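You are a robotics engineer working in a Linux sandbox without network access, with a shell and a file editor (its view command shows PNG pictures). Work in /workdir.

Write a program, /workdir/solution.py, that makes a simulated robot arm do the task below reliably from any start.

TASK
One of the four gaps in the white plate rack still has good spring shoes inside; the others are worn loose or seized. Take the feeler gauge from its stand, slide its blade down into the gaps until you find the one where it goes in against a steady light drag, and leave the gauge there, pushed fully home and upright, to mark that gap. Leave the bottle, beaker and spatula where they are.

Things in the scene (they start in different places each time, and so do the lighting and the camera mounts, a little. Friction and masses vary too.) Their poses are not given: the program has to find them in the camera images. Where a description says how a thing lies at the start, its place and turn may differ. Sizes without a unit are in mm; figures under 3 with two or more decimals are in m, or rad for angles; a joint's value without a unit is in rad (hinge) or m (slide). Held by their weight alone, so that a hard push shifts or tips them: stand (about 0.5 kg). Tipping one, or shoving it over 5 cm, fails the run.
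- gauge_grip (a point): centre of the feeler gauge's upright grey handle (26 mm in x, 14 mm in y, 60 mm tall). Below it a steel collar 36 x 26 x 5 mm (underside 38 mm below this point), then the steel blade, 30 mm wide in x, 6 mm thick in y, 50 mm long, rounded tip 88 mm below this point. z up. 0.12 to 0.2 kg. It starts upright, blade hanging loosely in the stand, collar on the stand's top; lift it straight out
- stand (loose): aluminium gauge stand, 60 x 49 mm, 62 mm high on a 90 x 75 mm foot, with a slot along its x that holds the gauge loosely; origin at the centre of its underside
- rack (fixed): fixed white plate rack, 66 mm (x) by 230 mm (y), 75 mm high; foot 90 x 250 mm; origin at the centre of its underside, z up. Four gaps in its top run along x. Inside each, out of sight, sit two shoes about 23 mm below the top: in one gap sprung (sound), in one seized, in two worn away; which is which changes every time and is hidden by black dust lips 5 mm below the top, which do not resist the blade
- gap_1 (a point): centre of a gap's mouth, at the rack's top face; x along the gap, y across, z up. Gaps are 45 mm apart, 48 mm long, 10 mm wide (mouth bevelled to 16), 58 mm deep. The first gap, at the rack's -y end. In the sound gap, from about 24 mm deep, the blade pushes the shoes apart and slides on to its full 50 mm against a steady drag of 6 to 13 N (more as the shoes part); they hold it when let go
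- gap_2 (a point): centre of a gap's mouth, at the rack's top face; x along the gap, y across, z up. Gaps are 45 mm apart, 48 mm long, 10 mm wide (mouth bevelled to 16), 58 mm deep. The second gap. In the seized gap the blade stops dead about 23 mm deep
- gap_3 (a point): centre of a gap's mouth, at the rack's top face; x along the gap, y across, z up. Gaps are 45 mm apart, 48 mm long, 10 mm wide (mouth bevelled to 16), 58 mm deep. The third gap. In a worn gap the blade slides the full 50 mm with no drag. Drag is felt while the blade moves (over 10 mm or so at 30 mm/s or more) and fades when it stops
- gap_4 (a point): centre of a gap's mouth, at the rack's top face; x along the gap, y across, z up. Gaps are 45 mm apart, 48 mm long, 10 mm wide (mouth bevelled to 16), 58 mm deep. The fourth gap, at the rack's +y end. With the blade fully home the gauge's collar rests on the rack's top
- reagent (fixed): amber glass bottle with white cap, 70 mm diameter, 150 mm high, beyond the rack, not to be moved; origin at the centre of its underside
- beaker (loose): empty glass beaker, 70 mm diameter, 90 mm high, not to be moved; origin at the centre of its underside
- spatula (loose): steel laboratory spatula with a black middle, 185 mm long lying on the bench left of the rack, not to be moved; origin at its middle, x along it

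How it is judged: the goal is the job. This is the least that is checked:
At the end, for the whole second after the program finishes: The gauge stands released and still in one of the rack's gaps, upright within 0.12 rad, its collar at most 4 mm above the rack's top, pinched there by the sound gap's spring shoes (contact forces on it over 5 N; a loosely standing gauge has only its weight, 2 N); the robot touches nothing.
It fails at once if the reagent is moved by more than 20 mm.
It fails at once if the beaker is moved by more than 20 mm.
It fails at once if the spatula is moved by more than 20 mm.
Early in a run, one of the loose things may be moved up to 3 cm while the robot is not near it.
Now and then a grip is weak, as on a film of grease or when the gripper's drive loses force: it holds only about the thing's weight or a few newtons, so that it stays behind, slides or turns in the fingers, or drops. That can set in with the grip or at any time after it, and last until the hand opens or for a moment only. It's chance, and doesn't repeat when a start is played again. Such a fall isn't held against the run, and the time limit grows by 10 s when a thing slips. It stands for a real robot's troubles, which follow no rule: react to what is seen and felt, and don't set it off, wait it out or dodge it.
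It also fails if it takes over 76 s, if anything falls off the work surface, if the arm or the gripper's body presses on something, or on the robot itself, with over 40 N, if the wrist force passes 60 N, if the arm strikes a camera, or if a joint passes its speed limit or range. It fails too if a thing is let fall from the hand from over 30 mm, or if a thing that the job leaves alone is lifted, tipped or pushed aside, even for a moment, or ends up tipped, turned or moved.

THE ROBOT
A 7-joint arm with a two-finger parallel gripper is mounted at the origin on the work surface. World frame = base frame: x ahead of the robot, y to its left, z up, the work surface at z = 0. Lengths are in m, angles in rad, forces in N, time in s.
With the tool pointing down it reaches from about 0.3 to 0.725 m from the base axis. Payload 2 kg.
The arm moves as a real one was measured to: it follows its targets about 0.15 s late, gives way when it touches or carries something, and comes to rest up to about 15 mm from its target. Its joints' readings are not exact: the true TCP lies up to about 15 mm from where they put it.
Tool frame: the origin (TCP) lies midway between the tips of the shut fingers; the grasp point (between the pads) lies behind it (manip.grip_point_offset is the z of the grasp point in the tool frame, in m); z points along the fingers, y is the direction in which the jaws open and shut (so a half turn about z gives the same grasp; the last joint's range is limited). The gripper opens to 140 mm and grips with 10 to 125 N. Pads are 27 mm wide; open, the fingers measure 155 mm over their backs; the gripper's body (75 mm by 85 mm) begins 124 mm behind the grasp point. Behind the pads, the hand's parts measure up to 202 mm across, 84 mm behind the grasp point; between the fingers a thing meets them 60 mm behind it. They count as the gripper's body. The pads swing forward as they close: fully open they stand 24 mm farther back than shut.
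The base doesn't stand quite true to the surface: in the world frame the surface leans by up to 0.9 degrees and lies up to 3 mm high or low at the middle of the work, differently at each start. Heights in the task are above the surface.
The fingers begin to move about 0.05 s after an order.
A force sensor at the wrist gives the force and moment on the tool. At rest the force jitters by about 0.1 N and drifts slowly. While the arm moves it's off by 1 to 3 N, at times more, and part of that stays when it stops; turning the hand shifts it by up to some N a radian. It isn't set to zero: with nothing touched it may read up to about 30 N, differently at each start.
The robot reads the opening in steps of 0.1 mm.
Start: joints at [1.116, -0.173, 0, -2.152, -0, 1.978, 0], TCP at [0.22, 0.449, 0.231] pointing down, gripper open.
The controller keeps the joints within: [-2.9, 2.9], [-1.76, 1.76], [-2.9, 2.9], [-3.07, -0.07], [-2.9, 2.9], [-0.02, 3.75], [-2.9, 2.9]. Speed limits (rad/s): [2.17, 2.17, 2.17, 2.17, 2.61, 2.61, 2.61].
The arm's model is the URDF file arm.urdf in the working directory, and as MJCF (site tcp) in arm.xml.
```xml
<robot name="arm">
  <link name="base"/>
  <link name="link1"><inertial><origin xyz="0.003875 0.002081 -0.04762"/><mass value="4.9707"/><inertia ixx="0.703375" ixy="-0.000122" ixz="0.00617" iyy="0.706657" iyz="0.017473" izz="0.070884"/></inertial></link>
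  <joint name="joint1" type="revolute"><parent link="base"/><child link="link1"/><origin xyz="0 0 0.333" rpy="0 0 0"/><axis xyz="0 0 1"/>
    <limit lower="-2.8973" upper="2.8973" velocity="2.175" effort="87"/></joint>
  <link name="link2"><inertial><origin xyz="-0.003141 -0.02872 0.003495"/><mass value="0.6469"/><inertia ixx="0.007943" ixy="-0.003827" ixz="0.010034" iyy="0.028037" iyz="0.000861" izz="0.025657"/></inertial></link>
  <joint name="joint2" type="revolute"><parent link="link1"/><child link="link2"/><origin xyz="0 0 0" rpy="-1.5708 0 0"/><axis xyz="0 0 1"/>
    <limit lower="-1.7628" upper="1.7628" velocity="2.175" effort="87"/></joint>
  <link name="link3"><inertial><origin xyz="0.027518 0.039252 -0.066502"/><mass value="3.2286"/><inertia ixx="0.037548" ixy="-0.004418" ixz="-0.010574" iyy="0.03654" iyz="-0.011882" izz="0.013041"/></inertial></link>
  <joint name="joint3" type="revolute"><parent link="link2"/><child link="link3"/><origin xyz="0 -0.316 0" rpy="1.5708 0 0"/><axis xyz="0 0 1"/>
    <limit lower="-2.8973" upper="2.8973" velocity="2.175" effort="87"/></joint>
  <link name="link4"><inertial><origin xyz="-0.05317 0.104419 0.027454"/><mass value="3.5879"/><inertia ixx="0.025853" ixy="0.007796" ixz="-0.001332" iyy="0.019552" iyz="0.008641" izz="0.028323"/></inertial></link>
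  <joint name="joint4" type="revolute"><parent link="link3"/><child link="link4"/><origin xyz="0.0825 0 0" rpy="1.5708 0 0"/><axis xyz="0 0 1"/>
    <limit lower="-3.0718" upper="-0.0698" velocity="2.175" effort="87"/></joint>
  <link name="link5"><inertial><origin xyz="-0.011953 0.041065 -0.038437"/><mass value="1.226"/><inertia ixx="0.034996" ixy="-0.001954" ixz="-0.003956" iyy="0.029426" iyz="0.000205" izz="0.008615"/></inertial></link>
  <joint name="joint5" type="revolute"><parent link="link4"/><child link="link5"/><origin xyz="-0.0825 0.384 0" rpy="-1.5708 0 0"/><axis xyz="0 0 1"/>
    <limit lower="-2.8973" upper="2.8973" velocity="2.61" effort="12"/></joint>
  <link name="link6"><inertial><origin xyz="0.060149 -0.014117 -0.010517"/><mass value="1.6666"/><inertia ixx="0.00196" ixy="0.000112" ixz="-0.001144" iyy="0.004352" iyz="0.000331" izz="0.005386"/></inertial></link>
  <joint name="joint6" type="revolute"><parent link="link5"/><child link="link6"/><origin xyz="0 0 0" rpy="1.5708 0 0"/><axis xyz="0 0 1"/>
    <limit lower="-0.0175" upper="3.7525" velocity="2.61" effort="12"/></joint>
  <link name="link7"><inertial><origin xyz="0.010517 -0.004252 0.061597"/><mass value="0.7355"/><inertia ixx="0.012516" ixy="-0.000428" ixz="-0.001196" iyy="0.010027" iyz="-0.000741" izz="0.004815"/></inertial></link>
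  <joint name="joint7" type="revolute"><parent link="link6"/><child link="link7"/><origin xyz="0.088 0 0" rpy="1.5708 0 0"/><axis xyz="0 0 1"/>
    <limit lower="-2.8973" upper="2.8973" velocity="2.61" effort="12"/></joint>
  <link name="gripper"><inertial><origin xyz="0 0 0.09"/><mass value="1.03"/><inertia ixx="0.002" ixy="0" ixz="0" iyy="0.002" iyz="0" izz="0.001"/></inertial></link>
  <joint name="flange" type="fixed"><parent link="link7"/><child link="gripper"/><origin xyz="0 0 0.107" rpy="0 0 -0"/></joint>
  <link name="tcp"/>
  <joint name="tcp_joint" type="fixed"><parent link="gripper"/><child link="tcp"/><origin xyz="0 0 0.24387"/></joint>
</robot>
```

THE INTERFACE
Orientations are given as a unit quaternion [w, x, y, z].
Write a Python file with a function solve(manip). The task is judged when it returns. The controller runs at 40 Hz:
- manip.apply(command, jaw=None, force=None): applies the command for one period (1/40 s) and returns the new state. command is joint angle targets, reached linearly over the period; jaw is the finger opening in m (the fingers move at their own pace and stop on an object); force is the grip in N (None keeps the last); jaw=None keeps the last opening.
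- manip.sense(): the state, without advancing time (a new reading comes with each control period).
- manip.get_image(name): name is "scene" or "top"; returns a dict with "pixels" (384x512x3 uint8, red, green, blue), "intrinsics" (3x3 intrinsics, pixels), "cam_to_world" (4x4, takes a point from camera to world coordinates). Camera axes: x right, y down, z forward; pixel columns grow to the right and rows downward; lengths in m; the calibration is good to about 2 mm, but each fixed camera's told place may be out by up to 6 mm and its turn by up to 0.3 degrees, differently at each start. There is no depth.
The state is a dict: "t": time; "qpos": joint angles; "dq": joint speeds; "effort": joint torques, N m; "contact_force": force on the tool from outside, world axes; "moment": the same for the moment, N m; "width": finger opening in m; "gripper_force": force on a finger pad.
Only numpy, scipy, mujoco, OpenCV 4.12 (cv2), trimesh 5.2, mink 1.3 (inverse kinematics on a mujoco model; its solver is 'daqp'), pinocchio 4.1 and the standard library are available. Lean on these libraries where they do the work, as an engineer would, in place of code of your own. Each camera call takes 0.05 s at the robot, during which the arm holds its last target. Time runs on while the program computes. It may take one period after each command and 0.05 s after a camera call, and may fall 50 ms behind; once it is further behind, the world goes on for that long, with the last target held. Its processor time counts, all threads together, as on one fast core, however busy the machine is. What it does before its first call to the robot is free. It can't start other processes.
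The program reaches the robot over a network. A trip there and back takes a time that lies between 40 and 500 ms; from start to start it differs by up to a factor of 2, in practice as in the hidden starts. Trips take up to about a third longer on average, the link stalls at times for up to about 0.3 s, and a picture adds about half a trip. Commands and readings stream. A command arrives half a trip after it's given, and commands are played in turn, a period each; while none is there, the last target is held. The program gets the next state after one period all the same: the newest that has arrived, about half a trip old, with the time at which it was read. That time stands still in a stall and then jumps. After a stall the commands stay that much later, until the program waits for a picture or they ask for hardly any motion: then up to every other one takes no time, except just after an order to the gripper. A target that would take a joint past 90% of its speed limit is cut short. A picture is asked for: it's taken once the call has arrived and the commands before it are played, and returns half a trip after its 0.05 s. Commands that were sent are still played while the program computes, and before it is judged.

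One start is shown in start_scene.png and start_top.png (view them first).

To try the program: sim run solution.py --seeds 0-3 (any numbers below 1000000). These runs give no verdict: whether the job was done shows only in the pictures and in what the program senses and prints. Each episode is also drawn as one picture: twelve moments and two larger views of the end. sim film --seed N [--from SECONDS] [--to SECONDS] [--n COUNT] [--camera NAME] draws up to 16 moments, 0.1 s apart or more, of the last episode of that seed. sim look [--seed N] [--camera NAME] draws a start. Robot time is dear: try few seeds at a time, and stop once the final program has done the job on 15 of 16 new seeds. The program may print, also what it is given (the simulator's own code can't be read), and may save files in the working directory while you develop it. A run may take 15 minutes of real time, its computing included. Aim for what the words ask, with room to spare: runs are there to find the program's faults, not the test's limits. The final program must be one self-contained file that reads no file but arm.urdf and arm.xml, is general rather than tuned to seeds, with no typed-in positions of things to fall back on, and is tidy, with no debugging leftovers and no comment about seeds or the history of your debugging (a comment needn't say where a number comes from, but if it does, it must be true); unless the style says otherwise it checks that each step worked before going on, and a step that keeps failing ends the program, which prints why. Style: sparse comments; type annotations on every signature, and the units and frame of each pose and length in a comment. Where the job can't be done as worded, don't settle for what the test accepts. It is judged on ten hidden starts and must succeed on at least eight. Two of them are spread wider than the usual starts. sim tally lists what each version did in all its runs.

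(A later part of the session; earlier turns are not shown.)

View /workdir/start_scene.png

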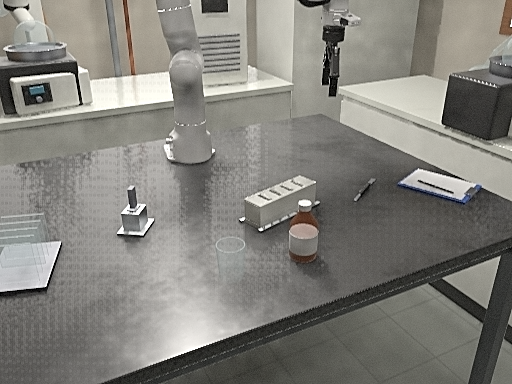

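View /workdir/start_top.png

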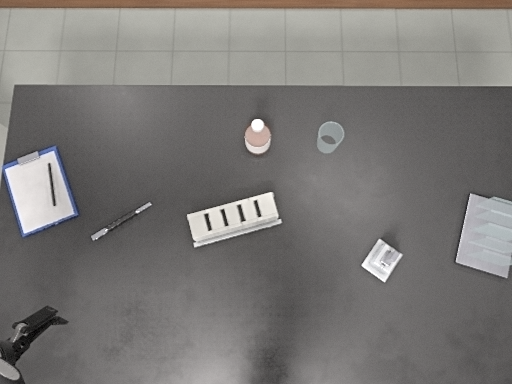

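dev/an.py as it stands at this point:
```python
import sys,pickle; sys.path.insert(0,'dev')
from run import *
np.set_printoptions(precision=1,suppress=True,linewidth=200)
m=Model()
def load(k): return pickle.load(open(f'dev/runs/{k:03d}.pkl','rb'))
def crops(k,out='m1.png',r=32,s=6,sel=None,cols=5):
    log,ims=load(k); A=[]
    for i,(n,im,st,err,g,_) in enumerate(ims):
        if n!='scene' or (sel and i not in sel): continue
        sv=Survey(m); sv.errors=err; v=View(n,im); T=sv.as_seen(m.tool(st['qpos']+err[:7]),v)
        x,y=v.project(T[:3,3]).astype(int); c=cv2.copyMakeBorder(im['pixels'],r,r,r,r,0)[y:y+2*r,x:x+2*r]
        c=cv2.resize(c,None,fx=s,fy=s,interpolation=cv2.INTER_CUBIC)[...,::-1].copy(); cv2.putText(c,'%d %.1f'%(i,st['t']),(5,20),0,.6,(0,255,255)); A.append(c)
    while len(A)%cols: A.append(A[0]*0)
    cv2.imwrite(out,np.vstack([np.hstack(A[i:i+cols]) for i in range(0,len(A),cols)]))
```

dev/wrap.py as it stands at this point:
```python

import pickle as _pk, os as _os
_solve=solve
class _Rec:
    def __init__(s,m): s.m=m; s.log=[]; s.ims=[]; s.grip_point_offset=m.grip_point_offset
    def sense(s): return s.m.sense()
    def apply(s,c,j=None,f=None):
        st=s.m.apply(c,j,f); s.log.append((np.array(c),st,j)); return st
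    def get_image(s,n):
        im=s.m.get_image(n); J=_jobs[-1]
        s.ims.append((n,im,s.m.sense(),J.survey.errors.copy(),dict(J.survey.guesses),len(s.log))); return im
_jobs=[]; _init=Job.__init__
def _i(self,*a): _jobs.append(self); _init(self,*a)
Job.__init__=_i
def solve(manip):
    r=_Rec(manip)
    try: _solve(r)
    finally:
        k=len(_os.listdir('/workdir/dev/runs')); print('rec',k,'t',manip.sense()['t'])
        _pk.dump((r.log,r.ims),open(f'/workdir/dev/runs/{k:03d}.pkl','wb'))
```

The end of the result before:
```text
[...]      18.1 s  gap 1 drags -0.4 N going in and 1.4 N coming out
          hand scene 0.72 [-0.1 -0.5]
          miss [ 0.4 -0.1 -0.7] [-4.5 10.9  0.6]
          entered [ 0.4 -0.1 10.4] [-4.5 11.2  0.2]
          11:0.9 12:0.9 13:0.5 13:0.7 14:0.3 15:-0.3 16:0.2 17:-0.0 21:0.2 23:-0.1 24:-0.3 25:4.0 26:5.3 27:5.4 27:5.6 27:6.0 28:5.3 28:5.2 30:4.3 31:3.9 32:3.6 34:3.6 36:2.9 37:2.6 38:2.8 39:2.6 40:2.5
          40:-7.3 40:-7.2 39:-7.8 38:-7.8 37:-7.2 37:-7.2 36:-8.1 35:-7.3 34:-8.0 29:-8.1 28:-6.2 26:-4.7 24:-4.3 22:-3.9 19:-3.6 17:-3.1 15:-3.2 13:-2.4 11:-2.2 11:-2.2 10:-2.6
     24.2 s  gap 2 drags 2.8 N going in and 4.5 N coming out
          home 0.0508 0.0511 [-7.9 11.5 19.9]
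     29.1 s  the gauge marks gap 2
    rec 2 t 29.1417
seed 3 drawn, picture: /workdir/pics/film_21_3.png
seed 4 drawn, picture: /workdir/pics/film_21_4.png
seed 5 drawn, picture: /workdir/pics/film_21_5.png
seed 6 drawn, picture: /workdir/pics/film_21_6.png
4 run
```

```bash
cd /workdir; python - <<'E'
w=open('dev/wrap.py').read()
w=w.replace("        st=s.m.apply(c,j,f);","        if s.m.sense()['t']>_STOP: raise Failure('dev stop')\n        st=s.m.apply(c,j,f);").replace("_solve=solve","_solve=solve; _STOP=74")
open('dev/wrap.py','w').write(w)
E
cat dev/base.py dev/job.py dev/wrap.py > dev/run.py; (cat dev/run.py; echo "_STOP=9") > dev/short.py; sim run dev/short.py --seeds 3 | tail -12
cat > dev/t9.py <<'E'
from an import *
import sys
A=[]
for k in map(int,sys.argv[1:]):
  log,ims=load(k)
  for i in range(2,7):
    n,im,st,err,g,_=ims[i]; sv=Survey(m); sv.errors=err; v=View(n,im); T=sv.as_seen(m.tool(st['qpos']+err[:7]),v)
    e=outline([transform(T,p) for p in finger_parts(st['width'])],[transform(T,HAND_BODY)],v,True); sc,d=match(e,v,11)
    px=e.pixels.reshape(-1,2)+d; r=40;s=5
    x,y=((px.max(0)+px.min(0))/2).astype(int); c=cv2.copyMakeBorder(im['pixels'],r,r,r,r,0)[y:y+2*r,x:x+2*r]
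    c=cv2.resize((255*(c/255.)**.7).astype(np.uint8),None,fx=s,fy=s,interpolation=cv2.INTER_CUBIC)[...,::-1].copy()
    for p in px: cv2.circle(c,tuple(np.round((p-[x-r,y-r]+.5)*s-.5).astype(int)),0,(0,0,255),-1)
    cv2.putText(c,'%.2f'%sc,(5,20),0,.6,(0,255,255)); A.append(c)
cv2.imwrite('m1.png',np.vstack([np.hstack(A[i:i+5]) for i in range(0,len(A),5)]))
E
python dev/t9.py 4 3 0
```

View /workdir/m1.png

```text
          hand scene 0.76 [1.1 2.6]
          hand top 0.66 [-1.4  2. ]
          hand scene 0.5 [-5.  -6.6]
          hand top 0.38 [-4.3 -3.6]
          hand scene 0.39 [4.7 4.9]
          miss [ 2.7 -5.2  8.4] [ 3.9 -0.3  0.2]
          hand scene 0.42 [-0.2 -4. ]
          miss [ 0.8  1.2 -2.9] [ 4.  -0.3 -0.1]
    Stopped: dev stop
    rec 4 t 9.025
seed 3 drawn, picture: /workdir/pics/film_22_3.png
1 run
```

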